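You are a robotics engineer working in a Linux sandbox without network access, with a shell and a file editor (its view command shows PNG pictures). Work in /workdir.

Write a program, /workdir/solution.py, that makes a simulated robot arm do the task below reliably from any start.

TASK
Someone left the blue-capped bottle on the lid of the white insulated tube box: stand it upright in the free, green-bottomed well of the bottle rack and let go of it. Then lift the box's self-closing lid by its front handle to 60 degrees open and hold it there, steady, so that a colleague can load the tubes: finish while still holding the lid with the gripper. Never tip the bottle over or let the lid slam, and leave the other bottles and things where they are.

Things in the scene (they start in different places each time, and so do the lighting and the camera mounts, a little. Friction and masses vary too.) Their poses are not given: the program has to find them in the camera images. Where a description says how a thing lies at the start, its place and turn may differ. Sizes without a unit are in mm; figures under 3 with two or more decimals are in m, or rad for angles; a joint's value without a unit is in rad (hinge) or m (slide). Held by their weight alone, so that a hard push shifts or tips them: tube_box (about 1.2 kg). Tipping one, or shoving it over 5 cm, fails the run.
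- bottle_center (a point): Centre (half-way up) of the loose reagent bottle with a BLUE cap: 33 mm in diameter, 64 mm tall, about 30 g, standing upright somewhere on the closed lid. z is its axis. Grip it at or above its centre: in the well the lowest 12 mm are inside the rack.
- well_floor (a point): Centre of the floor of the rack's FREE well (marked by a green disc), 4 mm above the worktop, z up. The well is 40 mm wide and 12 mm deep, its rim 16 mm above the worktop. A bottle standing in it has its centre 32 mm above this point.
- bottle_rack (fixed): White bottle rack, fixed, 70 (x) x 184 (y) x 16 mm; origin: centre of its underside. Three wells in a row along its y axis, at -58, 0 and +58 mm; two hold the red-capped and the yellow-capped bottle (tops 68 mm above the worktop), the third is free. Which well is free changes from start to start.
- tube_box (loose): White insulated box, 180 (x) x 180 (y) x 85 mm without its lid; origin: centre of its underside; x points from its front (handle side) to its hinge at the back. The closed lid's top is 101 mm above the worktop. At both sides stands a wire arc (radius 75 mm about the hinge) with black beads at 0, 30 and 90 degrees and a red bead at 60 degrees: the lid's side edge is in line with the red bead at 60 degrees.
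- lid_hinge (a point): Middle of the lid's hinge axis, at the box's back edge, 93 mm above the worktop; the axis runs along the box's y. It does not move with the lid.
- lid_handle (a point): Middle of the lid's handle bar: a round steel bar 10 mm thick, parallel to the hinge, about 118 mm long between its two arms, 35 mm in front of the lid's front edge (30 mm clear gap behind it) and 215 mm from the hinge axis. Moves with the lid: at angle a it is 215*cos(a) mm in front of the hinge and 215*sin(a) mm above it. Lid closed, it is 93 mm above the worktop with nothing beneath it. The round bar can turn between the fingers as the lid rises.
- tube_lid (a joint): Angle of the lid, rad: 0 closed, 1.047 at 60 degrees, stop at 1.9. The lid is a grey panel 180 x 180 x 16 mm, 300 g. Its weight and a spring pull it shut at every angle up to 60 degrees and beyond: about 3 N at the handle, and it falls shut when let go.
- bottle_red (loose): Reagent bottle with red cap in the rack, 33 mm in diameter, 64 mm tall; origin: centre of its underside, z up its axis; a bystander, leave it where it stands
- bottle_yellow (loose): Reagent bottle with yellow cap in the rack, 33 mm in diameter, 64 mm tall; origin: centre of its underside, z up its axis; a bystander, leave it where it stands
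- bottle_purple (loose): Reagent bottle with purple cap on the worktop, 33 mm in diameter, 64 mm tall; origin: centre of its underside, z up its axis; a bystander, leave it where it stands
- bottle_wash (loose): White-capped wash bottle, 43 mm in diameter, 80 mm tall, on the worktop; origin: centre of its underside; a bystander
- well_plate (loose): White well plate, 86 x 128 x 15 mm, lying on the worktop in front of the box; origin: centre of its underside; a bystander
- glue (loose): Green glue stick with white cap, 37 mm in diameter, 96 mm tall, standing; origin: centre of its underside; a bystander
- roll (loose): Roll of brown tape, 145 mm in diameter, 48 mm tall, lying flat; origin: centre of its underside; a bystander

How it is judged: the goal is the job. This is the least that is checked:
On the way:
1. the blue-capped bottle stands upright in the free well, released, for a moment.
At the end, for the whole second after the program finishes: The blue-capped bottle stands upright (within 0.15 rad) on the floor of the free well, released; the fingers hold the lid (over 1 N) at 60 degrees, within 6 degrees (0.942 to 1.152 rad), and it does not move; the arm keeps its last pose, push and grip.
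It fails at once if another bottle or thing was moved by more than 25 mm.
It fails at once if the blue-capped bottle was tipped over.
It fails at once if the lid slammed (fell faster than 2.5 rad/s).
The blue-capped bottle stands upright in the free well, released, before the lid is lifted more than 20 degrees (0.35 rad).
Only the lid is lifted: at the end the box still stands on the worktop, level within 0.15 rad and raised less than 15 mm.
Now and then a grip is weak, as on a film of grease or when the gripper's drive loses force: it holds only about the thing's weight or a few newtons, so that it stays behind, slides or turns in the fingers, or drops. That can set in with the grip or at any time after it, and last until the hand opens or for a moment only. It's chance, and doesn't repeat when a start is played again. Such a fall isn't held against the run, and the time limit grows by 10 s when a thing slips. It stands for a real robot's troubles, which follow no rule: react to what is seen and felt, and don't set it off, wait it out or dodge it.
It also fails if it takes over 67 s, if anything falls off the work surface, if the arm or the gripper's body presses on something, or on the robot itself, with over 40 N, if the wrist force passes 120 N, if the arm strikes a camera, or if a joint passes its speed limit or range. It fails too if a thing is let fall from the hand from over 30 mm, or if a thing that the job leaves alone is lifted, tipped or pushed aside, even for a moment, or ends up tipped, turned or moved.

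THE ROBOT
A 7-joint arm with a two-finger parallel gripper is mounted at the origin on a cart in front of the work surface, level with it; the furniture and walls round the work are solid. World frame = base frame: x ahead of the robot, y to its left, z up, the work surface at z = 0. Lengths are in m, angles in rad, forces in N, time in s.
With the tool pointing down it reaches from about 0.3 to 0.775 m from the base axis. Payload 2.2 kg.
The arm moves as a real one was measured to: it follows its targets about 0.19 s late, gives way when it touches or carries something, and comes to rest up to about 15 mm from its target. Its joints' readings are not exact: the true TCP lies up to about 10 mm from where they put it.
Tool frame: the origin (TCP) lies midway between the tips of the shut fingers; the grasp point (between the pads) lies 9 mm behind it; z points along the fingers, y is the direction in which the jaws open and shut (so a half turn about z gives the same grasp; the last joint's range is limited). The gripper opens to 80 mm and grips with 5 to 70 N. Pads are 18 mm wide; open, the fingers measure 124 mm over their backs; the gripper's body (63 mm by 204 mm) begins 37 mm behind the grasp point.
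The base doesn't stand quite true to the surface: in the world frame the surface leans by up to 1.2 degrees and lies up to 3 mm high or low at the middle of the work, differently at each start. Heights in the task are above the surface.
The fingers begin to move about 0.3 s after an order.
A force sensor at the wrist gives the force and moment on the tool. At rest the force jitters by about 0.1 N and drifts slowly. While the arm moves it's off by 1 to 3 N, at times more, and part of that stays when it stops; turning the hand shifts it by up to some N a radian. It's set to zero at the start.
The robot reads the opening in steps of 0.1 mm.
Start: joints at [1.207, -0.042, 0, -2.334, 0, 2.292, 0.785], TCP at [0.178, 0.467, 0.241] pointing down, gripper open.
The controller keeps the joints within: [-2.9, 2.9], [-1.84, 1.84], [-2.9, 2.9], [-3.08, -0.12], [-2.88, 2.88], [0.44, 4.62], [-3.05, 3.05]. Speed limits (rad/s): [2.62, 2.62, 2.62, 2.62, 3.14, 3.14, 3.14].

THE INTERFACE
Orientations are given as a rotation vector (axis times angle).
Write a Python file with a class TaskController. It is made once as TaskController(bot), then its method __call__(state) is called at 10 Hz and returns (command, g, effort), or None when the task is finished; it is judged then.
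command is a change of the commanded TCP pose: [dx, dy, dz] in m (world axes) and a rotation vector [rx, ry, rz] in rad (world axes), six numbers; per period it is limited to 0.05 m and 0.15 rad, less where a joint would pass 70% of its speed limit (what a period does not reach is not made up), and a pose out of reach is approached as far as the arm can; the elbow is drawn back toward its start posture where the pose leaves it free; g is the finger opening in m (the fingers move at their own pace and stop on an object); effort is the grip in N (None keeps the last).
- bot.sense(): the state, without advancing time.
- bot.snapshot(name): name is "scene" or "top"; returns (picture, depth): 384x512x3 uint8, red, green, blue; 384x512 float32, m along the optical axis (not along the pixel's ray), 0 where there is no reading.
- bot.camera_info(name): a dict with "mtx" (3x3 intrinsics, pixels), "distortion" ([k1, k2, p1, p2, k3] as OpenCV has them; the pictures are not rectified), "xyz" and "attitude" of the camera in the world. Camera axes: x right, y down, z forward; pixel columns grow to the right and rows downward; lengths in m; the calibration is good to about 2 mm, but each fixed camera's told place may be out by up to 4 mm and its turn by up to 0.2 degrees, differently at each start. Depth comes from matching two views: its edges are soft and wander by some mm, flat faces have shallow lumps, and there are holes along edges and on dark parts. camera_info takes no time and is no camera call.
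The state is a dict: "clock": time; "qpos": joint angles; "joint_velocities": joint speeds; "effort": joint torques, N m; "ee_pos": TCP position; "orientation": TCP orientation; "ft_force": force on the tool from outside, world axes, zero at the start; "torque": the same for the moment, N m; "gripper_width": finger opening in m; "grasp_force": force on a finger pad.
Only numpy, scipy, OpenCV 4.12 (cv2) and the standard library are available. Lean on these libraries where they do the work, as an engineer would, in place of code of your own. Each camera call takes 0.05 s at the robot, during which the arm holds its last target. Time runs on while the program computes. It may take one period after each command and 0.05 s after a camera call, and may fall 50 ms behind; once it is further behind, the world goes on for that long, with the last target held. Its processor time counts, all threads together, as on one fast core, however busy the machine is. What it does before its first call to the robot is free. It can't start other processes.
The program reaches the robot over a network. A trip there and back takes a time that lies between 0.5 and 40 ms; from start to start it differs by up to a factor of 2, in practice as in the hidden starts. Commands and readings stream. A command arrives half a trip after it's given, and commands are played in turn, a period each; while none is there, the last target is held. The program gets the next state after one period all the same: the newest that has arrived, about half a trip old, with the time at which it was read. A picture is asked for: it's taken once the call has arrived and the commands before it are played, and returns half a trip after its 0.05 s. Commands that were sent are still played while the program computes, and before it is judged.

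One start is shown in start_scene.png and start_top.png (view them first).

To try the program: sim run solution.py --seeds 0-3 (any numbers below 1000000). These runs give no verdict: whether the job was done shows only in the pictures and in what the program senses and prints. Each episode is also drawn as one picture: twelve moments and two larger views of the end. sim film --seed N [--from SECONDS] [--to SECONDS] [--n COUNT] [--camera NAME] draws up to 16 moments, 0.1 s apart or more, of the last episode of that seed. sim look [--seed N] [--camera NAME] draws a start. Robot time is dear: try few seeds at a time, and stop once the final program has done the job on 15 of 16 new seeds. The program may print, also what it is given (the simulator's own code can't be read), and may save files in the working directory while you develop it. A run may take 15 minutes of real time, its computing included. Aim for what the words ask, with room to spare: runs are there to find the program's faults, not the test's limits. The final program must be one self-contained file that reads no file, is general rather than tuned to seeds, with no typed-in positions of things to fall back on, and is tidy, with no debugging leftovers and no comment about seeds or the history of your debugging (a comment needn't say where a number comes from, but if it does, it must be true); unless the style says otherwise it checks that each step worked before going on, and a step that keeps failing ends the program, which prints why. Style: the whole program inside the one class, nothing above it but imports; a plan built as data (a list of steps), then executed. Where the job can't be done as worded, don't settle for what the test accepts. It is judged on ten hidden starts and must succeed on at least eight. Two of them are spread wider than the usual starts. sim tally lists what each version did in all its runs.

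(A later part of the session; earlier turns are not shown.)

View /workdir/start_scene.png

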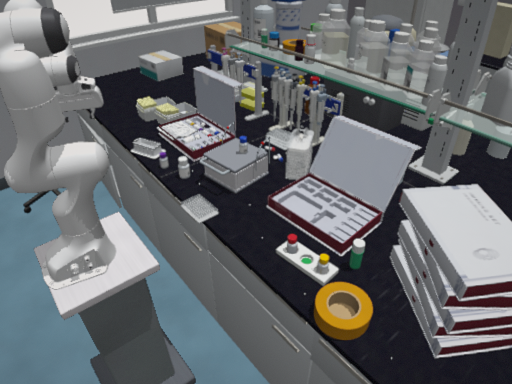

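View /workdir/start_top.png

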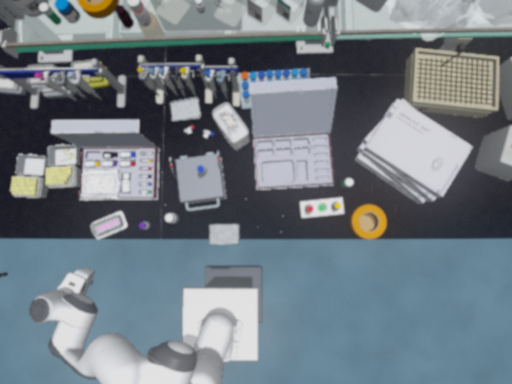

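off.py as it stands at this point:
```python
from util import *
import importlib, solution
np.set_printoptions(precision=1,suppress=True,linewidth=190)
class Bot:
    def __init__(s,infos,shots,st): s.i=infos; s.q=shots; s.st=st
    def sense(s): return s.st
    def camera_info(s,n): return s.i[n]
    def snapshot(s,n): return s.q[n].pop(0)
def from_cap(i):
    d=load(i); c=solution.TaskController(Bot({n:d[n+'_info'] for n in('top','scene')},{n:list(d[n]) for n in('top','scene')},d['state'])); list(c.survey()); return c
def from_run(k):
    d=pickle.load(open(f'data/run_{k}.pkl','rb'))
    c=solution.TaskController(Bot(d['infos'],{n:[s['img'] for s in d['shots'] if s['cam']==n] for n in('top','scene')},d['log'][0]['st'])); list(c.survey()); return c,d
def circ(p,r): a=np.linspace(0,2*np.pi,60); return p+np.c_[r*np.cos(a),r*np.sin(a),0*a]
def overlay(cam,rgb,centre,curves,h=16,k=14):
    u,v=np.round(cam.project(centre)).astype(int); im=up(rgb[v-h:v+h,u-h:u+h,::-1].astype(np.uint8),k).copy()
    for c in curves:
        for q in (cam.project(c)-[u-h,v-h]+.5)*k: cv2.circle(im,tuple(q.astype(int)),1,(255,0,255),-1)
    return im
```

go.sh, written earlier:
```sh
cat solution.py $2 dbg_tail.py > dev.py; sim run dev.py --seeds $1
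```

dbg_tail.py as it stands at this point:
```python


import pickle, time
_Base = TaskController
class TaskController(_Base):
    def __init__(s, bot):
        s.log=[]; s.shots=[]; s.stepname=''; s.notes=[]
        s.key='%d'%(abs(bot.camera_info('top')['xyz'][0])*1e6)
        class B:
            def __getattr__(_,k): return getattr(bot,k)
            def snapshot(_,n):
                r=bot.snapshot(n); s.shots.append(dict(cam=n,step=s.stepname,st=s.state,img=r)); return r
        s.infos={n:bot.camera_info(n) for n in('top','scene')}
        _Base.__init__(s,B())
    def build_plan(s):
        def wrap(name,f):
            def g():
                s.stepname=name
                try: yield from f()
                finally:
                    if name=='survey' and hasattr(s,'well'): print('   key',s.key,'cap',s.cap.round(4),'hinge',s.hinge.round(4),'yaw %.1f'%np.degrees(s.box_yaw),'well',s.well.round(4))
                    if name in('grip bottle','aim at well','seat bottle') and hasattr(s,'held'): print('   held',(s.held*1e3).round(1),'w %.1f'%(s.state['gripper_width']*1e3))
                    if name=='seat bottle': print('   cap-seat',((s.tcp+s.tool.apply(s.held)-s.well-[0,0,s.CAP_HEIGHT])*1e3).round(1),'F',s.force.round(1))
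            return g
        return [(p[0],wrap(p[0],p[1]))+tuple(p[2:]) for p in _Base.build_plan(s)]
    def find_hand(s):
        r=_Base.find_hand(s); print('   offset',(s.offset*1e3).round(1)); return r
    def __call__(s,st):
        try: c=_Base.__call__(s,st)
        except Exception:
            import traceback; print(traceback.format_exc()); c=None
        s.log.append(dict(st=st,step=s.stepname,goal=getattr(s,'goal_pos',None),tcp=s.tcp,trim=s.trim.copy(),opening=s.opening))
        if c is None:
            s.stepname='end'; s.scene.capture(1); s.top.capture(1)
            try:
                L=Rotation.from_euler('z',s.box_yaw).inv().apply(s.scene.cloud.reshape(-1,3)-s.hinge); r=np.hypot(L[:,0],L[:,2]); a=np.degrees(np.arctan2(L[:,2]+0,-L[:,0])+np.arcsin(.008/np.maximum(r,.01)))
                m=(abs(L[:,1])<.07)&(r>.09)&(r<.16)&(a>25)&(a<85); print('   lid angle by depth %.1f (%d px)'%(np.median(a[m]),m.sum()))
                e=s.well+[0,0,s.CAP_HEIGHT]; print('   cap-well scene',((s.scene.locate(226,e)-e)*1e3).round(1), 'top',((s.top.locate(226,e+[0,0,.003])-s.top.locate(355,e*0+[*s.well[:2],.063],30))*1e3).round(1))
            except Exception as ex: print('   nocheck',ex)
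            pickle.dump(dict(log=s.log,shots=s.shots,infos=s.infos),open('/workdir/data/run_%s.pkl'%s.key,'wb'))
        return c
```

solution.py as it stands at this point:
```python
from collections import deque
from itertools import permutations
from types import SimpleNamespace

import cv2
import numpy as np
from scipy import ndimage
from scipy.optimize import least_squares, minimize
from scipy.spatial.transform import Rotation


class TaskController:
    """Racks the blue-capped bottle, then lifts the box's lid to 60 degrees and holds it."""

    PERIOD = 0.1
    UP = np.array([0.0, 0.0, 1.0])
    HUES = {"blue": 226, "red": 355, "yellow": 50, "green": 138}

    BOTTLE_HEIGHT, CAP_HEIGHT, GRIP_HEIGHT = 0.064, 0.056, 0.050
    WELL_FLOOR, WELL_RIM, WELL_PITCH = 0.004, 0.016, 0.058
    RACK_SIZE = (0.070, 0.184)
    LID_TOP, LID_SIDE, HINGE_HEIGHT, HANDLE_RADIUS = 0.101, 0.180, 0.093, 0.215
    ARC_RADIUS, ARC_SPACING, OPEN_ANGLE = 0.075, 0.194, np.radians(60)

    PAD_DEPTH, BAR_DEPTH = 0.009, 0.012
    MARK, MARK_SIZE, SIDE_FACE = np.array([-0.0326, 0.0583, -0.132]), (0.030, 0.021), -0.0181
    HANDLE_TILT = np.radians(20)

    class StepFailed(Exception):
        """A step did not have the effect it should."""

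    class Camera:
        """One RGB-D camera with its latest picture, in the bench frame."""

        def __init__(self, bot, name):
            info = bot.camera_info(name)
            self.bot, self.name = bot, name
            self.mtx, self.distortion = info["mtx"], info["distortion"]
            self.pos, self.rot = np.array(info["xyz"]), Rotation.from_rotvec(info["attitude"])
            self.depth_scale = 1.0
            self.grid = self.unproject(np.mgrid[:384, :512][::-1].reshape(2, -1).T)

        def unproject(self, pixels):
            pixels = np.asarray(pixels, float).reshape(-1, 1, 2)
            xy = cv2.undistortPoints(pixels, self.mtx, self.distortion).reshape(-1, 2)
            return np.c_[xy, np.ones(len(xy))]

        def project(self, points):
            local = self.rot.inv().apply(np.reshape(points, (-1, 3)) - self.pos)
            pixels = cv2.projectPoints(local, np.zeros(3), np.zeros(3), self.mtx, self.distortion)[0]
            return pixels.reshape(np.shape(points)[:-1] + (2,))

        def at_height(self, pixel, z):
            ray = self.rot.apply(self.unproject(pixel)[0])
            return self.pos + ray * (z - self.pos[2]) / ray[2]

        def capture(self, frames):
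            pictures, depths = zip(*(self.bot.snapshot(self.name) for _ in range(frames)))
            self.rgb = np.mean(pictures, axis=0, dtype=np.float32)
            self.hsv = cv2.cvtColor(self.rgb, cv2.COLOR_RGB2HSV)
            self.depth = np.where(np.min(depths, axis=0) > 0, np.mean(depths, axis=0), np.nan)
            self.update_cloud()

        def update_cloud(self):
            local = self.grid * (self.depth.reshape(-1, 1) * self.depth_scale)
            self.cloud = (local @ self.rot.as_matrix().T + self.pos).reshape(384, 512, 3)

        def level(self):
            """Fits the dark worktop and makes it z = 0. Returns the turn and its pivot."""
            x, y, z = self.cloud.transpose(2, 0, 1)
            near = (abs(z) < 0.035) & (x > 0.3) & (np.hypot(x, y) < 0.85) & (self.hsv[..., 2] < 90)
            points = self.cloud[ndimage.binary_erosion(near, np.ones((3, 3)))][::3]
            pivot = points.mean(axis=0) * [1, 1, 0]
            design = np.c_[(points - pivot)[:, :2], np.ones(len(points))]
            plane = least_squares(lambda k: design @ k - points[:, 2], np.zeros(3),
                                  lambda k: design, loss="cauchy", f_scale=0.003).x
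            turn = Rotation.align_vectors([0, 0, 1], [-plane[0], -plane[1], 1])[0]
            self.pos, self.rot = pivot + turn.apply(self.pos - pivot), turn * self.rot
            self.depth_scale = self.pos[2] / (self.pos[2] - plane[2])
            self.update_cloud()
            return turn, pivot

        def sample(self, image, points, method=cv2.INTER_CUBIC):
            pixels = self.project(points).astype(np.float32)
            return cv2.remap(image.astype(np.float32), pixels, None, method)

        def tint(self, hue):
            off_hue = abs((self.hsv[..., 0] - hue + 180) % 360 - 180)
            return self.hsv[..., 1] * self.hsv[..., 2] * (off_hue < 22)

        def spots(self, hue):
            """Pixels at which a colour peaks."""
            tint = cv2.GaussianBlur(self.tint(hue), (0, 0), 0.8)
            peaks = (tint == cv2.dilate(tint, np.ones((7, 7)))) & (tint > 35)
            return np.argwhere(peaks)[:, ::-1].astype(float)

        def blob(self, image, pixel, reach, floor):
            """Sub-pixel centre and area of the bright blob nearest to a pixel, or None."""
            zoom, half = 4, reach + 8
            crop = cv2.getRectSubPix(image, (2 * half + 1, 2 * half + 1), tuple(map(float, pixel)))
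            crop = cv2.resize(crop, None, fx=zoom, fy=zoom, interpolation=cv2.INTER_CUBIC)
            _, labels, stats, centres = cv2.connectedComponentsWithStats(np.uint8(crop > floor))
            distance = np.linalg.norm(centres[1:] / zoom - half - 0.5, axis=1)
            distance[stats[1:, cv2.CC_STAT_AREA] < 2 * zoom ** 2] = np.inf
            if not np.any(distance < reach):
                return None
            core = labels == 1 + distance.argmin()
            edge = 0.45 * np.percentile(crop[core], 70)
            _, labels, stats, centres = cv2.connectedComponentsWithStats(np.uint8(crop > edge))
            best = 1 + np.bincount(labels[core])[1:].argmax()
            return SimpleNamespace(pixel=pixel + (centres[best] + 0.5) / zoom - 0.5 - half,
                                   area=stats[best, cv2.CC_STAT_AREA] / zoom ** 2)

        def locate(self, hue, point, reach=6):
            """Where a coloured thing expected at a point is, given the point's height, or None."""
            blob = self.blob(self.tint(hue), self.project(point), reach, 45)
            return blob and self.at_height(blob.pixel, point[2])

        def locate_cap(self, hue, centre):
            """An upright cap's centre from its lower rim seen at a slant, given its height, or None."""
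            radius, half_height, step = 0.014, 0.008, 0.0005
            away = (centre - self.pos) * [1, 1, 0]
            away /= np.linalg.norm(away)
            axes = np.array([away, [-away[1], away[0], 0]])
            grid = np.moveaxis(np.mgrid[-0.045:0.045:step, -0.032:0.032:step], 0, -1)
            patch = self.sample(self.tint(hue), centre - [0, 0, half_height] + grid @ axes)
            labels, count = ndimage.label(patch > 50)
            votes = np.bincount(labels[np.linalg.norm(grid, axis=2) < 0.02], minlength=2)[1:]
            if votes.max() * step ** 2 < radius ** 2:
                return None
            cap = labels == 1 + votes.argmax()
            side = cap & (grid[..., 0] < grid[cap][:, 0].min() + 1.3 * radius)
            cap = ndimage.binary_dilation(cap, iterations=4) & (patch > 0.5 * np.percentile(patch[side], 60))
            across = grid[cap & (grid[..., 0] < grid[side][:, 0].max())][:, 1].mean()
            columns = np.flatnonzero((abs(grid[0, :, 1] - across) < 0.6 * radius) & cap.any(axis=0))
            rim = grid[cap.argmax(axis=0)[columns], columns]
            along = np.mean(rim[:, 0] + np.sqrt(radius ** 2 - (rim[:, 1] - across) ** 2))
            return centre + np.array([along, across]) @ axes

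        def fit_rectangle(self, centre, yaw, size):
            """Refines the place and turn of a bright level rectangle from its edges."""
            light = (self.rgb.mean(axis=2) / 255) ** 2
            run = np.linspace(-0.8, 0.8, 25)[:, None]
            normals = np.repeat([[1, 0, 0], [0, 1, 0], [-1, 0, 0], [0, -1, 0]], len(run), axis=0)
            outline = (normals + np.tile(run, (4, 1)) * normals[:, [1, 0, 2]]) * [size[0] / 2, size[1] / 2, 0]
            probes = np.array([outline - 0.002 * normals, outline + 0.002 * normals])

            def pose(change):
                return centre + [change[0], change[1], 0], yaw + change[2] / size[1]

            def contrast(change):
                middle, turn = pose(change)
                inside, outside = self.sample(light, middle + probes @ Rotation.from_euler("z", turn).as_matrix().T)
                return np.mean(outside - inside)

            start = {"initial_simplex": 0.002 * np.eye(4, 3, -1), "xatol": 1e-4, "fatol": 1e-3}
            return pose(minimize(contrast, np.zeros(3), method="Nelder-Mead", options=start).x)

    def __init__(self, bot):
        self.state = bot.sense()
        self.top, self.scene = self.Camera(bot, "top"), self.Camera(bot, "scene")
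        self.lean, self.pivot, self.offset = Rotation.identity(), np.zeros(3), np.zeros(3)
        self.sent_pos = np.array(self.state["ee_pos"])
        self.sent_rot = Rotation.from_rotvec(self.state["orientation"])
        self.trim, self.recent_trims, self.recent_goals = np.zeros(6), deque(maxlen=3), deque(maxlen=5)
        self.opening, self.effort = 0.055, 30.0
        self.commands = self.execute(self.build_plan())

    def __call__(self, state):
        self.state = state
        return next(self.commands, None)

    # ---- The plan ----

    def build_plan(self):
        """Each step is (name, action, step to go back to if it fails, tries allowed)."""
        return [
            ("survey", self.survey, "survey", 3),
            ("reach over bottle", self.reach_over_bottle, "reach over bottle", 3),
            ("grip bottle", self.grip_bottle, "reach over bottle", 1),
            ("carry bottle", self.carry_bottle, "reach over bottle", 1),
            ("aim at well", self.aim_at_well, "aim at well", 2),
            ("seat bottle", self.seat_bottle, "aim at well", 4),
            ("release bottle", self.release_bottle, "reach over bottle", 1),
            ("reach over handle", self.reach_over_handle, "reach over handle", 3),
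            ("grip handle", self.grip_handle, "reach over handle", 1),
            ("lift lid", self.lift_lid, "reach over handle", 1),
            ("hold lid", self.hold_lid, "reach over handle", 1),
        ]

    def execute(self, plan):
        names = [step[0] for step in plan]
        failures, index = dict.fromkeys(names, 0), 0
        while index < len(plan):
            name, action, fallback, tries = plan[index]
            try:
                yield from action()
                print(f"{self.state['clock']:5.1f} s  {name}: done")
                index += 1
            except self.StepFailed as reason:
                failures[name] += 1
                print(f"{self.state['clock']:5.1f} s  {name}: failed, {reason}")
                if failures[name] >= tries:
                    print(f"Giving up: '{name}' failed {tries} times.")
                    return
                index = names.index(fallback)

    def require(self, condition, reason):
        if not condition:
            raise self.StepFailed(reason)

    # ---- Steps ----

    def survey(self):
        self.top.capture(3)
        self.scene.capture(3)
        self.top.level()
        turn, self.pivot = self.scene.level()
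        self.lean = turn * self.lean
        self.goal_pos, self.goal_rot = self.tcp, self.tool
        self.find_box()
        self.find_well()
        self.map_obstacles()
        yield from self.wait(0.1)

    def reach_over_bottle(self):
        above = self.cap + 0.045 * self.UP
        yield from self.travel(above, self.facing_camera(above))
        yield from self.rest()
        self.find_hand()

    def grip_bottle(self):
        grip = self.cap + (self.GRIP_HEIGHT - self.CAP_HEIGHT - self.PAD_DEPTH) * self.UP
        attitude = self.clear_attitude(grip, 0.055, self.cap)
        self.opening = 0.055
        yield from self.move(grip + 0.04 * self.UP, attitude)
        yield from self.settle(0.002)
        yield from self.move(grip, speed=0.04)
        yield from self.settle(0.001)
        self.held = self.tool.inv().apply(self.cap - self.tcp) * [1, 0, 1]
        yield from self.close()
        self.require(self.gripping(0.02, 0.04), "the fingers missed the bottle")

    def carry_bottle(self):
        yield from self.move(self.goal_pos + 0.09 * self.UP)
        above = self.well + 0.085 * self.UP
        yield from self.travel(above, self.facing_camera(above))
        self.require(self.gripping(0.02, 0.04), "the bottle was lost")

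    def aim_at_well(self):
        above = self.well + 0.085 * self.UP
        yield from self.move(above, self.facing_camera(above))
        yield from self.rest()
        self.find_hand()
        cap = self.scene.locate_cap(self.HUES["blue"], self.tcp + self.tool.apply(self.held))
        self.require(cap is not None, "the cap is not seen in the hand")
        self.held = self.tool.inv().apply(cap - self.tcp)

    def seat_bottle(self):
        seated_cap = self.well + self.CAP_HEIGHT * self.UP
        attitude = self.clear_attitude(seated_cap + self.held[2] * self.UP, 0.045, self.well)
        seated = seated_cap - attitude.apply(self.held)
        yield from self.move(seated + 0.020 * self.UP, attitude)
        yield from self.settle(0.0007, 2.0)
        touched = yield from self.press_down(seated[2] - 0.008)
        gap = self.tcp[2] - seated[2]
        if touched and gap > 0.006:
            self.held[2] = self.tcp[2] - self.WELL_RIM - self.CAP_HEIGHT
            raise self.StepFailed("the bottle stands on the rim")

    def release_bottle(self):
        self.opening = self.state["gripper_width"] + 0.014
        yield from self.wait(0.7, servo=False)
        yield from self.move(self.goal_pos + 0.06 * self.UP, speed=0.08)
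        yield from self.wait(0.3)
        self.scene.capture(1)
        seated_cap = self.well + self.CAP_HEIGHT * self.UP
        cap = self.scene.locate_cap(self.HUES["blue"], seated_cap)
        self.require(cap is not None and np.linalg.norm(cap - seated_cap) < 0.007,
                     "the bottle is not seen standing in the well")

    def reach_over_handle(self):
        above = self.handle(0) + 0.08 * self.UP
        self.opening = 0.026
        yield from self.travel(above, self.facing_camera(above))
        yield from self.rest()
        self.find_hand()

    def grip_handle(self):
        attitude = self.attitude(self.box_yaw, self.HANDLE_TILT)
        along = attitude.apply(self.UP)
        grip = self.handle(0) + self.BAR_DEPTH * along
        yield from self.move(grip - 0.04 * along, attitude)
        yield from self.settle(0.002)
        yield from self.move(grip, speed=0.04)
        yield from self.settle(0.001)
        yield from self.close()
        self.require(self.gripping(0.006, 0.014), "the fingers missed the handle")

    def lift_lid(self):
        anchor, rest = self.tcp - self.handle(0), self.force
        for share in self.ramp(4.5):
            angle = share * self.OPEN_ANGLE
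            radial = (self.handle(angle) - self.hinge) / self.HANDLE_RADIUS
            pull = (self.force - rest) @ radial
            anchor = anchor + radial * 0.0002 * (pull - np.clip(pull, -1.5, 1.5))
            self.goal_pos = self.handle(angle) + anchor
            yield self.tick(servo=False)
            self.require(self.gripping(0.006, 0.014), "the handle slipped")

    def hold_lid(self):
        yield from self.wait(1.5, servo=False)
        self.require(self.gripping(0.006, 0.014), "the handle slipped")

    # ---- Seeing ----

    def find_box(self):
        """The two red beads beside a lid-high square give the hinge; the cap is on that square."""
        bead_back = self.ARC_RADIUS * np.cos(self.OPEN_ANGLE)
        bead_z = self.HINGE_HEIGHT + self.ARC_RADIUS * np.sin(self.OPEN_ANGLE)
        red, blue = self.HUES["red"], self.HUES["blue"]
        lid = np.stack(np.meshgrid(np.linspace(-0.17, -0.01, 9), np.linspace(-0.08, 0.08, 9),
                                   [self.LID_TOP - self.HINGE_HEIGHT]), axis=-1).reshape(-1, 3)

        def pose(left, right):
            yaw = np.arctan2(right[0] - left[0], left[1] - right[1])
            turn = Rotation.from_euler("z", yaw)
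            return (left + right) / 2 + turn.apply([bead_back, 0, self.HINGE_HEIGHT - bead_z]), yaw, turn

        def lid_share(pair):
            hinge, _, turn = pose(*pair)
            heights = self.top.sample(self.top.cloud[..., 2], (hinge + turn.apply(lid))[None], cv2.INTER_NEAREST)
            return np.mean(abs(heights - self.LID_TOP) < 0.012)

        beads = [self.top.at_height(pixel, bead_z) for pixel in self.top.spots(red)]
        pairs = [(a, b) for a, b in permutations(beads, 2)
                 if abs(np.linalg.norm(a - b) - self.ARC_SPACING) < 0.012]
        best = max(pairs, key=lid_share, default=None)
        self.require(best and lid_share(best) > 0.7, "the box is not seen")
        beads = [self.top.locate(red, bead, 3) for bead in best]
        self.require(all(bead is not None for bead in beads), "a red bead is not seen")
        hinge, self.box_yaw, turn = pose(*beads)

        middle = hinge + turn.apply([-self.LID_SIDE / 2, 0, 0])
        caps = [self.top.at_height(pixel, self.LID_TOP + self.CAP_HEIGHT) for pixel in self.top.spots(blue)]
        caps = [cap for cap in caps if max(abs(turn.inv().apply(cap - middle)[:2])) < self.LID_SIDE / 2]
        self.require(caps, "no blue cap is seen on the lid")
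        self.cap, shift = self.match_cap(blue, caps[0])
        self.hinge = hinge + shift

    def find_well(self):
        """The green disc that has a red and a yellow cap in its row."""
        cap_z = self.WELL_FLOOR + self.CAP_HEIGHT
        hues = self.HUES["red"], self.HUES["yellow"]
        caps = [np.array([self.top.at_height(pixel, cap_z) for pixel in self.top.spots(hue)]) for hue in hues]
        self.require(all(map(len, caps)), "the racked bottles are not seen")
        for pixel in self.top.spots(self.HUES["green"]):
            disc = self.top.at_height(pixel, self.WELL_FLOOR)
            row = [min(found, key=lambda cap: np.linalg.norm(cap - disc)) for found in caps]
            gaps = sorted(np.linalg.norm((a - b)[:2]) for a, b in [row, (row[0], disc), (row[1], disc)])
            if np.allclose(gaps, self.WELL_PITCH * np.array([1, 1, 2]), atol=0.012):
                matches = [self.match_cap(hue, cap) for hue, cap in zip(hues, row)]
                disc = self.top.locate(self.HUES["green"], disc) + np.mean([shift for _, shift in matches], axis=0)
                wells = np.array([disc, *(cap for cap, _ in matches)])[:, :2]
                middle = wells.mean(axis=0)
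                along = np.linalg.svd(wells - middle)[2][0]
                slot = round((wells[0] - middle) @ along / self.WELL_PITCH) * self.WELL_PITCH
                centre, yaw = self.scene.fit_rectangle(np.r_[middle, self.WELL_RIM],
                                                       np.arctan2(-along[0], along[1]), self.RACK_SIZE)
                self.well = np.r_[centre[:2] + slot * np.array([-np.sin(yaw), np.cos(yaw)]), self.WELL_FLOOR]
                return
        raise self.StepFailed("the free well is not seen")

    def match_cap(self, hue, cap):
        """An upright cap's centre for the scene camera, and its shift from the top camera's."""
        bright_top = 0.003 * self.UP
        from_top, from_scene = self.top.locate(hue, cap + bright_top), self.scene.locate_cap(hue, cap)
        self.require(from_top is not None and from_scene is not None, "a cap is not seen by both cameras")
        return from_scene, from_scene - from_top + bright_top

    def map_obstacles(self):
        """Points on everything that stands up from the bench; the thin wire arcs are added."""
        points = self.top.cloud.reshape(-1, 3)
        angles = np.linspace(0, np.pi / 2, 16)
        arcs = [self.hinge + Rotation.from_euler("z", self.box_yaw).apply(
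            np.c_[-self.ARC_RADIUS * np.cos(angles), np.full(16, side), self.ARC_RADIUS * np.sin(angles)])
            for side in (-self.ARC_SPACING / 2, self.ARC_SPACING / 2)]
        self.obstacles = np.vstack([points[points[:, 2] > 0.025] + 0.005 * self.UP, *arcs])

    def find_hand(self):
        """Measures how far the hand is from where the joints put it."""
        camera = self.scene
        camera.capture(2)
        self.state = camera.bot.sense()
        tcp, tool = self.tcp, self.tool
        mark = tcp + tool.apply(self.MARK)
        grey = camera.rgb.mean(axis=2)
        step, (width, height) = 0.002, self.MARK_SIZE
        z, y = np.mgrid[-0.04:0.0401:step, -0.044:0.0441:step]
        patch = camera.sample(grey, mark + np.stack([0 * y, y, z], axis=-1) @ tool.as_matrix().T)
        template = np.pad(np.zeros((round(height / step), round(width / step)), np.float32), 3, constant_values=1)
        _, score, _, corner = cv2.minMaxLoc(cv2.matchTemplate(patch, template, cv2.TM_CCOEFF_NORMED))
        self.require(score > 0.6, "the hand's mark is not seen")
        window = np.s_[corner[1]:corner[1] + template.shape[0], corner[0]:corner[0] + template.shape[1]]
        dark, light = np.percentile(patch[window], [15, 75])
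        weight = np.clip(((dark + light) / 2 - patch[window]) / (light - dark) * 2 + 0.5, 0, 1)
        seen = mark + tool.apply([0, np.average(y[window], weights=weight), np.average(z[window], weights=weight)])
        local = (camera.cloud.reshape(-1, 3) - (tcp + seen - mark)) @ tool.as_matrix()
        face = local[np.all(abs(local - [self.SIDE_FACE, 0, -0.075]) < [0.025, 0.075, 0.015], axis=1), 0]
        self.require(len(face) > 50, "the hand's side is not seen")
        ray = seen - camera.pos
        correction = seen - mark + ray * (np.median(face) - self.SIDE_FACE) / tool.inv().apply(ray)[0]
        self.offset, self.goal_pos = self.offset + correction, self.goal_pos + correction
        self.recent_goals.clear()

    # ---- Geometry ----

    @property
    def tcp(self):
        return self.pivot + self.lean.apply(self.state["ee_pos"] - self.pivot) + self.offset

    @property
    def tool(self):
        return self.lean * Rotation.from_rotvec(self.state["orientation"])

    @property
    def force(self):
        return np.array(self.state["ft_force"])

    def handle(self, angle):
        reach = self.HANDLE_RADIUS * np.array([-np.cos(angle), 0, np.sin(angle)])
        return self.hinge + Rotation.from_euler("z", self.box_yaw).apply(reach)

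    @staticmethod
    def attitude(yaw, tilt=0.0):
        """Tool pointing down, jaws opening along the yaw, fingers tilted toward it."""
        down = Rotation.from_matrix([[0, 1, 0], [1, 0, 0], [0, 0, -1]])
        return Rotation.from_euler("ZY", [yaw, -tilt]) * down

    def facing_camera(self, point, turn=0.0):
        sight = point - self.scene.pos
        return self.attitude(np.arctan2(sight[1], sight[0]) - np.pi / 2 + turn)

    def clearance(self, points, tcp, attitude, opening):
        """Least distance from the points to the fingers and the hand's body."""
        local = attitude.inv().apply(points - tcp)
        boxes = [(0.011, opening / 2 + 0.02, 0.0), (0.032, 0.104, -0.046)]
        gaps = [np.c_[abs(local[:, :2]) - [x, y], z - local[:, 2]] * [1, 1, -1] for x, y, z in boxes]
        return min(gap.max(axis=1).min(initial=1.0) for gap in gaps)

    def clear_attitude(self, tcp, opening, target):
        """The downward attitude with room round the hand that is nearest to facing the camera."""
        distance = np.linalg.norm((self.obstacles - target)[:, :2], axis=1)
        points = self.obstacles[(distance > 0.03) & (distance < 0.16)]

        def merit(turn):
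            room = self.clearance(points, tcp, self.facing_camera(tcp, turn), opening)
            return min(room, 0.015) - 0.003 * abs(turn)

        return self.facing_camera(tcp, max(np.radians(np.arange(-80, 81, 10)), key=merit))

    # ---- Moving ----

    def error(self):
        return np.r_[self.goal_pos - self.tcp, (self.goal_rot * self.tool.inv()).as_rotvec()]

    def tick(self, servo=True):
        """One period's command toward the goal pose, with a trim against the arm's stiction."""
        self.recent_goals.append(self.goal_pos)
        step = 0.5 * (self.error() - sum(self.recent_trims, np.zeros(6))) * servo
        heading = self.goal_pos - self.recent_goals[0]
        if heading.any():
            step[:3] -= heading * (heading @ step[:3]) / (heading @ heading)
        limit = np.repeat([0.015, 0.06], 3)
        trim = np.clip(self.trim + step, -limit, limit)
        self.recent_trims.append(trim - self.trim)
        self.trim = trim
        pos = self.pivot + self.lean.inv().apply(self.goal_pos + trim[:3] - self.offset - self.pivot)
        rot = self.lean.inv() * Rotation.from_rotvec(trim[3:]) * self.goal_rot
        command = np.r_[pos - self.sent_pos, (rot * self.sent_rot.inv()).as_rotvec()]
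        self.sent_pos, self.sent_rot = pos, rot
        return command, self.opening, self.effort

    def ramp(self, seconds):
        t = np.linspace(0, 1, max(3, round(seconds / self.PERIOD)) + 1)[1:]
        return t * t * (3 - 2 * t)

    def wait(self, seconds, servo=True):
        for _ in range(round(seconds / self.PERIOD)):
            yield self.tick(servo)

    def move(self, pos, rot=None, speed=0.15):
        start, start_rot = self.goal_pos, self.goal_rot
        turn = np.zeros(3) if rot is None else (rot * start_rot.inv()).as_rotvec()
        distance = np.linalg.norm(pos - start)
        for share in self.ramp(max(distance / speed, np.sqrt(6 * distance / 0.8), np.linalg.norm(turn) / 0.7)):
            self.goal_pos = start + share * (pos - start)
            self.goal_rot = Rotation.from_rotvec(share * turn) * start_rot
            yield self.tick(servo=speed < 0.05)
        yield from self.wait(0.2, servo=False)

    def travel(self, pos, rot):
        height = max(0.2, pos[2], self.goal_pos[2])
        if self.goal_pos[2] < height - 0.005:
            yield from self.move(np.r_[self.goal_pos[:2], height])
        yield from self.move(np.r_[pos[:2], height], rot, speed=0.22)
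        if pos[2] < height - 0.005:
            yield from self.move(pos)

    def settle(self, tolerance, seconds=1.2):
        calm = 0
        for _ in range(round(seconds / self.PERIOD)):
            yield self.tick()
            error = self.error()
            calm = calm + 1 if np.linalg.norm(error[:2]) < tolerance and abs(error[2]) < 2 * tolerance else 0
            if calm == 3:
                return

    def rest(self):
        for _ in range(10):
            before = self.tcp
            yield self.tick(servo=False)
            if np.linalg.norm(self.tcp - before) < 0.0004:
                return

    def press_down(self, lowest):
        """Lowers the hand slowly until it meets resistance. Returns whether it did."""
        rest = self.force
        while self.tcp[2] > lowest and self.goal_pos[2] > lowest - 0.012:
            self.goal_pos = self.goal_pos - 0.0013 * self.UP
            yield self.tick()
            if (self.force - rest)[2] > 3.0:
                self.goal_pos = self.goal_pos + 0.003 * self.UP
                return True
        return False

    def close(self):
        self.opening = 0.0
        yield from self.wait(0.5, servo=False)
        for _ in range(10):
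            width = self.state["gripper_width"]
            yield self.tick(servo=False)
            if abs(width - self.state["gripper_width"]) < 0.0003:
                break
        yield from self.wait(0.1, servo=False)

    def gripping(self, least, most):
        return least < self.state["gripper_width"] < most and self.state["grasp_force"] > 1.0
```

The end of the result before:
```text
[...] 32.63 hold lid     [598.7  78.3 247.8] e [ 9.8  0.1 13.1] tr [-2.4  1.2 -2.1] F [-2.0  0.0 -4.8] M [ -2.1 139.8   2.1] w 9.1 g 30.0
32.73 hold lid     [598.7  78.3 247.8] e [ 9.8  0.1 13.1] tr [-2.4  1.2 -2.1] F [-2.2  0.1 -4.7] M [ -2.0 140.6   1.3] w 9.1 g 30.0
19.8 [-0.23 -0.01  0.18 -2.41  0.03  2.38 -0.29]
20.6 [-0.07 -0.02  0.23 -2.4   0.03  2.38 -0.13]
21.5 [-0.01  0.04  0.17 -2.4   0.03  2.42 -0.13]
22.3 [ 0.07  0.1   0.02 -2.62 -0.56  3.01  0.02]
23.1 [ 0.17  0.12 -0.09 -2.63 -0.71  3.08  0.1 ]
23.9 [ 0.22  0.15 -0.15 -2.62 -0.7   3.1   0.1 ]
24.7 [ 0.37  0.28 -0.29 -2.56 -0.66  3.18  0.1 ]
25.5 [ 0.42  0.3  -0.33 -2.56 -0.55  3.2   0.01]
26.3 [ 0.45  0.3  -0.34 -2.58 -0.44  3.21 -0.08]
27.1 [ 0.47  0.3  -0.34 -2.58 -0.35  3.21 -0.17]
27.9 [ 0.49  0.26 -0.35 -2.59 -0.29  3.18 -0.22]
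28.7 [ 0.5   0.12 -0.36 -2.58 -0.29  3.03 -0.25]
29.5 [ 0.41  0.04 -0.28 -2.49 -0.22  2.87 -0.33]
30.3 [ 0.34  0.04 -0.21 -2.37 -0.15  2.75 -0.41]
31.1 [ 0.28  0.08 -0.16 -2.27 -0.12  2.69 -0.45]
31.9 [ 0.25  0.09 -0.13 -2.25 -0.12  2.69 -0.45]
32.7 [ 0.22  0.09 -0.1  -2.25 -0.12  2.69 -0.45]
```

```bash
cd /workdir; python3 - <<'E'
s=open('solution.py').read()
a=s.index("    def lift_lid"); b=s.index("    # ---- Seeing")
s=s[:a]+'''    def lift_lid(self):
        self.bar_from_tcp, self.rest_force, self.give = self.handle(0) - self.tcp, self.force, 0.0
        for share in self.ramp(4.5):
            yield from self.guide_lid(share * self.OPEN_ANGLE)
        for _ in range(25):
            short = self.OPEN_ANGLE - self.lid_angle()
            if abs(short) < np.radians(0.7):
                break
            yield from self.guide_lid(self.lid_goal + 0.1 * short)

    def guide_lid(self, angle):
        """One period along the handle's arc, giving way to any pull toward or from the hinge."""
        radial = (self.handle(self.lid_angle()) - self.hinge) / self.HANDLE_RADIUS
        pull = (self.force - self.rest_force) @ radial
        self.give = np.clip(self.give + 0.0004 * (pull - np.clip(pull, -0.7, 0.7)), -0.015, 0.015)
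        self.lid_goal = angle
        self.goal_pos = self.handle(angle) - self.bar_from_tcp + self.give * radial
        yield self.tick(servo=False)
        self.require(self.gripping(0.006, 0.014), "the handle slipped")

    def lid_angle(self):
        bar = Rotation.from_euler("z", -self.box_yaw).apply(self.tcp + self.bar_from_tcp - self.hinge)
        return np.arctan2(bar[2], -bar[0])

    def hold_lid(self):
        yield from self.wait(1.5, servo=False)
        self.require(self.gripping(0.006, 0.014), "the handle slipped")

'''+s[b:]
s=s.replace("HANDLE_TILT = np.radians(20)","HANDLE_TILT = np.radians(10)")
s=s.replace("self.goal_pos + 0.09 * self.UP","self.goal_pos + 0.03 * self.UP").replace("max(0.2, pos[2]","max(0.17, pos[2]")
s=s.replace('''        yield from self.move(self.goal_pos + 0.03 * self.UP)
''','''        yield from self.move(self.goal_pos + 0.08 * self.UP)
''')
s=s.replace("max(0.17, pos[2]","max(0.2, pos[2]")
open('solution.py','w').write(s)
s=open('dbg_tail.py').read()
s=s.replace("                    if name=='seat bottle'","                    if name=='hold lid': print('   angle %.1f give %.1f'%(np.degrees(s.lid_angle()),s.give*1e3),'F',(s.force-s.rest_force).round(1),'q',s.state['qpos'].round(2))\n                    if name=='seat bottle'")
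s=s.replace("import pickle, time","import pickle, time, warnings; warnings.simplefilter('ignore')")
open('dbg_tail.py','w').write(s)
E
sh go.sh 1-6
```

```text
seed 1: ran (38.22 s, 0.27 s of it while the program computed)
  peaks (forces smoothed over 0.04 s; joint_speed as a share of its limit): {'wrist_N': 5.22, 'joint_speed': 0.25}
  printed:
       key 441810 cap [ 0.6585 -0.0096  0.157 ] hinge [0.696  0.0017 0.093 ] yaw -16.2 well [ 0.4137 -0.4723  0.004 ]
      0.7 s  survey: done
       offset [ 2.1  7.3 -2.6]
      5.2 s  reach over bottle: done
       held [ -0.   -0.  -14.3] w 28.0
      8.5 s  grip bottle: done
     13.3 s  carry bottle: done
       offset [ 5.7  6.4 -5.8]
       held [  2.6  -1.5 -14.3] w 28.0
     14.0 s  aim at well: done
       held [  2.6  -1.5 -14.3] w 28.0
       cap-seat [-0.  -0.3 -0.4] F [-0.5  0.5  2.5]
     18.8 s  seat bottle: done
     20.8 s  release bottle: done
       offset [ 0.2  5.3 -1. ]
     25.7 s  reach over handle: done
     29.5 s  grip handle: done
     35.2 s  lift lid: done
       angle 59.5 give -15.0 F [-1.7  0.3 -4.5] q [ 0.09  0.18 -0.04 -2.08 -0.09  2.42 -0.37]
     36.7 s  hold lid: done
       lid angle by depth 66.4 (56 px)
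       cap-well scene [ 3.7 -0.7 -0. ] top [  0.1 -55.6   0. ]
seed 2: ran (36.45 s, 0.13 s of it while the program computed)
  peaks (forces smoothed over 0.04 s; joint_speed as a share of its limit): {'wrist_N': 5.92, 'joint_speed': 0.32}
  printed:
       key 394209 cap [0.6042 0.0884 0.157 ] hinge [0.6723 0.1397 0.093 ] yaw 14.5 well [ 0.4185 -0.2383  0.004 ]
      0.6 s  survey: done
       offset [-6.2  6.   1.2]
      4.4 s  reach over bottle: done
       held [ -1.   -0.  -16.7] w 30.0
      9.1 s  grip bottle: done
     13.2 s  carry bottle: done
       offset [-3.6  6.4  0.7]
       held [  0.8  -0.9 -16.7] w 30.0
     13.9 s  aim at well: done
       held [  0.8  -0.9 -16.7] w 30.0
       cap-seat [ 0.1 -0.5  0.2] F [-0.7  0.4  2.8]
     17.5 s  seat bottle: done
     19.5 s  release bottle: done
       offset [-5.5  4.7  1.8]
     23.5 s  reach over handle: done
     27.7 s  grip handle: done
     33.5 s  lift lid: done
       angle 59.5 give -15.0 F [-2.1  0.1 -5.7] q [ 0.15  0.13  0.03 -2.15  0.06  2.46 -0.92]
     35.0 s  hold lid: done
       lid angle by depth 62.9 (222 px)
       cap-well scene [ 2.3  1.4 -0. ] top [  4.7 -56.7   0. ]
seed 3: ran (36.36 s, 0.23 s of it while the program computed)
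  peaks (forces smoothed over 0.04 s; joint_speed as a share of its limit): {'wrist_N': 6.12, 'joint_speed': 0.3}
  printed:
       key 383355 cap [0.5378 0.0185 0.157 ] hinge [ 0.6898 -0.0164  0.093 ] yaw 4.7 well [ 0.4966 -0.3043  0.004 ]
      0.7 s  survey: done
       offset [-6.4  0.5  0.8]
      4.6 s  reach over bottle: done
       held [ -1.1  -0.  -16.1] w 28.1
      9.1 s  grip bottle: done
     13.1 s  carry bottle: done
       offset [-3.1  3.   0.2]
       held [  0.5  -0.4 -16.1] w 28.1
     13.8 s  aim at well: done
       held [  0.5  -0.4 -16.1] w 28.1
       cap-seat [ 0.3 -0.6 -0.6] F [-0.9  0.5  2.8]
     17.9 s  seat bottle: done
     19.9 s  release bottle: done
       offset [-6.  -1.   1.1]
     23.7 s  reach over handle: done
     27.8 s  grip handle: done
     33.4 s  lift lid: done
       angle 59.5 give -15.0 F [-1.7  0.4 -4.6] q [-0.08  0.13  0.03 -2.16  0.05  2.49 -0.97]
     34.9 s  hold lid: done
       lid angle by depth 63.1 (210 px)
       cap-well scene [ 2.4  0.9 -0. ] top [-11.4  55.1   0. ]
seed 4: ran (37.62 s, 0.19 s of it while the program computed)
  peaks (forces smoothed over 0.04 s; joint_speed as a share of its limit): {'wrist_N': 5.71, 'joint_speed': 0.37}
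  printed:
       key 435892 cap [0.6613 0.0106 0.157 ] hinge [0.7012 0.0268 0.093 ] yaw 7.6 well [ 0.4925 -0.3566  0.004 ]
      0.7 s  survey: done
       offset [-1.3 11.1 -4.1]
      5.1 s  reach over bottle: done
       held [ -0.1  -0.  -14.4] w 29.8
      8.4 s  grip bottle: done
     12.6 s  carry bottle: done
       offset [ 1.4  9.8 -5.7]
       held [ -0.2  -1.5 -14.4] w 29.8
     13.3 s  aim at well: done
       held [ -0.2  -1.5 -14.4] w 29.8
       cap-seat [ 0.3 -0.3 -2.3] F [-0.3 -0.   2.8]
     18.9 s  seat bottle: done
     20.9 s  release bottle: done
       offset [-1.5 11.4 -4.1]
     24.9 s  reach over handle: done
     29.1 s  grip handle: done
     34.7 s  lift lid: done
       angle 59.5 give -15.0 F [-2.5  0.4 -4.1] q [-0.03  0.18  0.03 -2.08  0.04  2.42 -0.95]
     36.2 s  hold lid: done
       lid angle by depth 63.9 (186 px)
       cap-well scene [ 4.2  0.2 -0. ] top [ 20.9 -53.4   0. ]
seed 5: ran (37.46 s, 0.1 s of it while the program computed)
  peaks (forces smoothed over 0.04 s; joint_speed as a share of its limit): {'wrist_N': 5.25, 'joint_speed': 0.27}
  printed:
       key 391569 cap [0.6091 0.0947 0.157 ] hinge [0.6479 0.0674 0.093 ] yaw -19.2 well [ 0.4689 -0.2394  0.004 ]
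      0.6 s  survey: done
       offset [-4.7  1.9  0.1]
      4.5 s  reach over bottle: done
       held [ -0.8  -0.  -16.2] w 28.8
      9.0 s  grip bottle: done
     13.0 s  carry bottle: done
       offset [-1.6  4.5 -0.2]
       held [  0.3  -0.7 -16.2] w 28.8
     13.7 s  aim at well: done
       held [  0.3  -0.7 -16.2] w 28.8
       cap-seat [ 0.3 -0.1 -0.5] F [-0.8  0.2  3.2]
     17.5 s  seat bottle: done
     19.4 s  release bottle: done
       offset [-4.9 -0.8  1.3]
     23.5 s  reach over handle: done
     28.5 s  grip handle: done
     34.5 s  lift lid: done
       angle 59.5 give -15.0 F [-1.3  0.9 -5. ] q [ 0.22  0.07 -0.04 -2.21 -0.11  2.45 -0.17]
     36.0 s  hold lid: done
       lid angle by depth 68.1 (107 px)
       cap-well scene [3.4 0.1 0. ] top [ -5.8 -59.    0. ]
seed 6: ran (37.1 s, 0.07 s of it while the program computed)
  peaks (forces smoothed over 0.04 s; joint_speed as a share of its limit): {'wrist_N': 5.88, 'joint_speed': 0.28}
  printed:
       key 422760 cap [0.5723 0.0312 0.157 ] hinge [0.7018 0.0024 0.093 ] yaw -2.8 well [ 0.5022 -0.4049  0.004 ]
      0.5 s  survey: done
       offset [ 4.  13.2 -2.3]
      4.5 s  reach over bottle: done
       held [ -0.5   0.  -14.6] w 29.4
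      7.8 s  grip bottle: done
     12.2 s  carry bottle: done
       offset [ 7.7 10.3 -5.4]
       held [  2.9  -1.7 -14.5] w 29.4
     12.9 s  aim at well: done
       held [  2.9  -1.7 -14.5] w 29.4
       cap-seat [ 0.6 -0.4 -1.9] F [-1.2  0.7  3.6]
     18.4 s  seat bottle: done
     20.3 s  release bottle: done
       offset [ 3.8 12.5 -2.7]
     24.6 s  reach over handle: done
     28.5 s  grip handle: done
     34.2 s  lift lid: done
       angle 59.5 give -15.0 F [-1.5  0.  -5.2] q [-0.03  0.16  0.02 -2.1  -0.03  2.44 -0.71]
     35.7 s  hold lid: done
       lid angle by depth 63.5 (102 px)
       cap-well scene [ 4.7 -0.5  0. ] top [-1.6 56.2  0. ]
seed 1 drawn, picture: /workdir/pics/film_17_1.png
seed 2 drawn, picture: /workdir/pics/film_17_2.png
seed 3 drawn, picture: /workdir/pics/film_17_3.png
seed 4 drawn, picture: /workdir/pics/film_17_4.png
seed 5 drawn, picture: /workdir/pics/film_17_5.png
seed 6 drawn, picture: /workdir/pics/film_17_6.png
6 run
```

```bash
cd /workdir; cat > v10.py <<'E'
from off import *
import sys
T=[]
for k in sys.argv[1:]:
    c,d=from_run(k); r=R.from_euler('z',-c.box_yaw)
    L=[l for l in d['log'] if l['step'] in('lift lid','hold lid')]; b=c.handle(0)-L[0]['tcp']; f0=L[0]['st']['ft_force']
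    if not T:
      for l in L[::3]:
        p=r.apply(l['tcp']+b-c.hinge); g=r.apply(l['goal']+b-c.hinge); a=np.arctan2(p[2],-p[0]); F=r.apply(l['st']['ft_force']-f0)
        print('%.1f ang %.1f R %.1f | goal ang %.1f R %.1f | Frad %.1f Ftan %.1f'%(l['st']['clock'],np.degrees(a),np.hypot(p[0],p[2])*1e3,np.degrees(np.arctan2(g[2],-g[0])),np.hypot(g[0],g[2])*1e3,F@[-np.cos(a),0,np.sin(a)],F@[np.sin(a),0,np.cos(a)]),'w %.1f'%(l['st']['gripper_width']*1e3))
    s=[s for s in d['shots'] if s['step']=='end'][0]; a=np.radians(60); t=np.linspace(0,.18,30)[:,None]
    rad=np.array([-np.cos(a),0,np.sin(a)]); n=np.array([np.sin(a),0,np.cos(a)])
    cv=[c.hinge+r.inv().apply(t*rad+[0,y,0]+o*n) for y,o in((-.09,.008),(-.09,-.008),(.09,-.008))]+[c.hinge+r.inv().apply(.215*rad+(t-.09)*[0,.7,0])]+[c.hinge+r.inv().apply(t*[-1,0,0]+[0,-.09,z]) for z in(-.008,-.093)]
    T.append(overlay(c.scene,s['img'][0],c.handle(.6)+[.05,0,-.04],cv,45,7))
cv2.imwrite('pics/g.png',np.hstack(T))
E
python3 v10.py 383355 394209 391569 2>&1 | grep -v Warn
```

View /workdir/pics/g.png

```text
27.8 ang 0.0 R 215.0 | goal ang 0.1 R 215.0 | Frad 0.0 Ftan 0.0 w 9.2
28.1 ang 0.0 R 215.0 | goal ang 1.3 R 215.2 | Frad 1.0 Ftan 0.1 w 9.2
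28.4 ang 0.0 R 214.9 | goal ang 3.9 R 216.5 | Frad 2.1 Ftan -0.2 w 9.2
28.7 ang 0.5 R 214.0 | goal ang 7.5 R 217.8 | Frad 1.6 Ftan -3.5 w 9.1
29.0 ang 3.3 R 213.3 | goal ang 12.0 R 219.3 | Frad 1.5 Ftan -4.5 w 9.1
29.3 ang 7.9 R 213.3 | goal ang 17.2 R 219.8 | Frad 0.3 Ftan -3.1 w 9.1
29.6 ang 13.3 R 213.7 | goal ang 22.8 R 219.8 | Frad -0.6 Ftan -5.2 w 9.1
29.9 ang 18.9 R 213.9 | goal ang 28.8 R 219.8 | Frad -0.2 Ftan -3.3 w 9.1
30.2 ang 25.0 R 212.8 | goal ang 34.8 R 219.8 | Frad 0.6 Ftan -4.0 w 9.1
30.5 ang 31.2 R 211.4 | goal ang 40.6 R 219.2 | Frad -1.0 Ftan -5.1 w 9.1
30.8 ang 37.3 R 209.8 | goal ang 46.0 R 219.1 | Frad -0.7 Ftan -3.6 w 9.1
31.1 ang 43.1 R 210.5 | goal ang 50.9 R 217.8 | Frad -2.0 Ftan -3.6 w 9.1
31.4 ang 48.0 R 211.5 | goal ang 55.0 R 214.0 | Frad -3.1 Ftan -3.8 w 9.1
31.7 ang 51.9 R 208.4 | goal ang 58.1 R 211.1 | Frad -3.3 Ftan -4.5 w 9.1
32.0 ang 54.9 R 203.6 | goal ang 59.8 R 207.4 | Frad -3.3 Ftan -4.0 w 9.1
32.3 ang 56.7 R 199.0 | goal ang 60.5 R 204.1 | Frad -3.5 Ftan -4.3 w 9.1
32.6 ang 57.6 R 195.8 | goal ang 61.4 R 201.4 | Frad -2.9 Ftan -3.6 w 9.1
32.9 ang 58.5 R 193.4 | goal ang 61.9 R 200.0 | Frad -3.0 Ftan -3.5 w 9.1
33.2 ang 59.2 R 191.6 | goal ang 62.2 R 200.0 | Frad -3.1 Ftan -3.6 w 9.1
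33.5 ang 59.4 R 191.3 | goal ang 62.2 R 200.0 | Frad -3.0 Ftan -3.6 w 9.1
33.8 ang 59.5 R 191.2 | goal ang 62.2 R 200.0 | Frad -3.2 Ftan -3.7 w 9.1
34.1 ang 59.5 R 191.2 | goal ang 62.2 R 200.0 | Frad -3.2 Ftan -4.0 w 9.1
34.4 ang 59.5 R 191.2 | goal ang 62.2 R 200.0 | Frad -3.1 Ftan -3.9 w 9.1
34.7 ang 59.5 R 191.2 | goal ang 62.2 R 200.0 | Frad -3.1 Ftan -3.7 w 9.1
```

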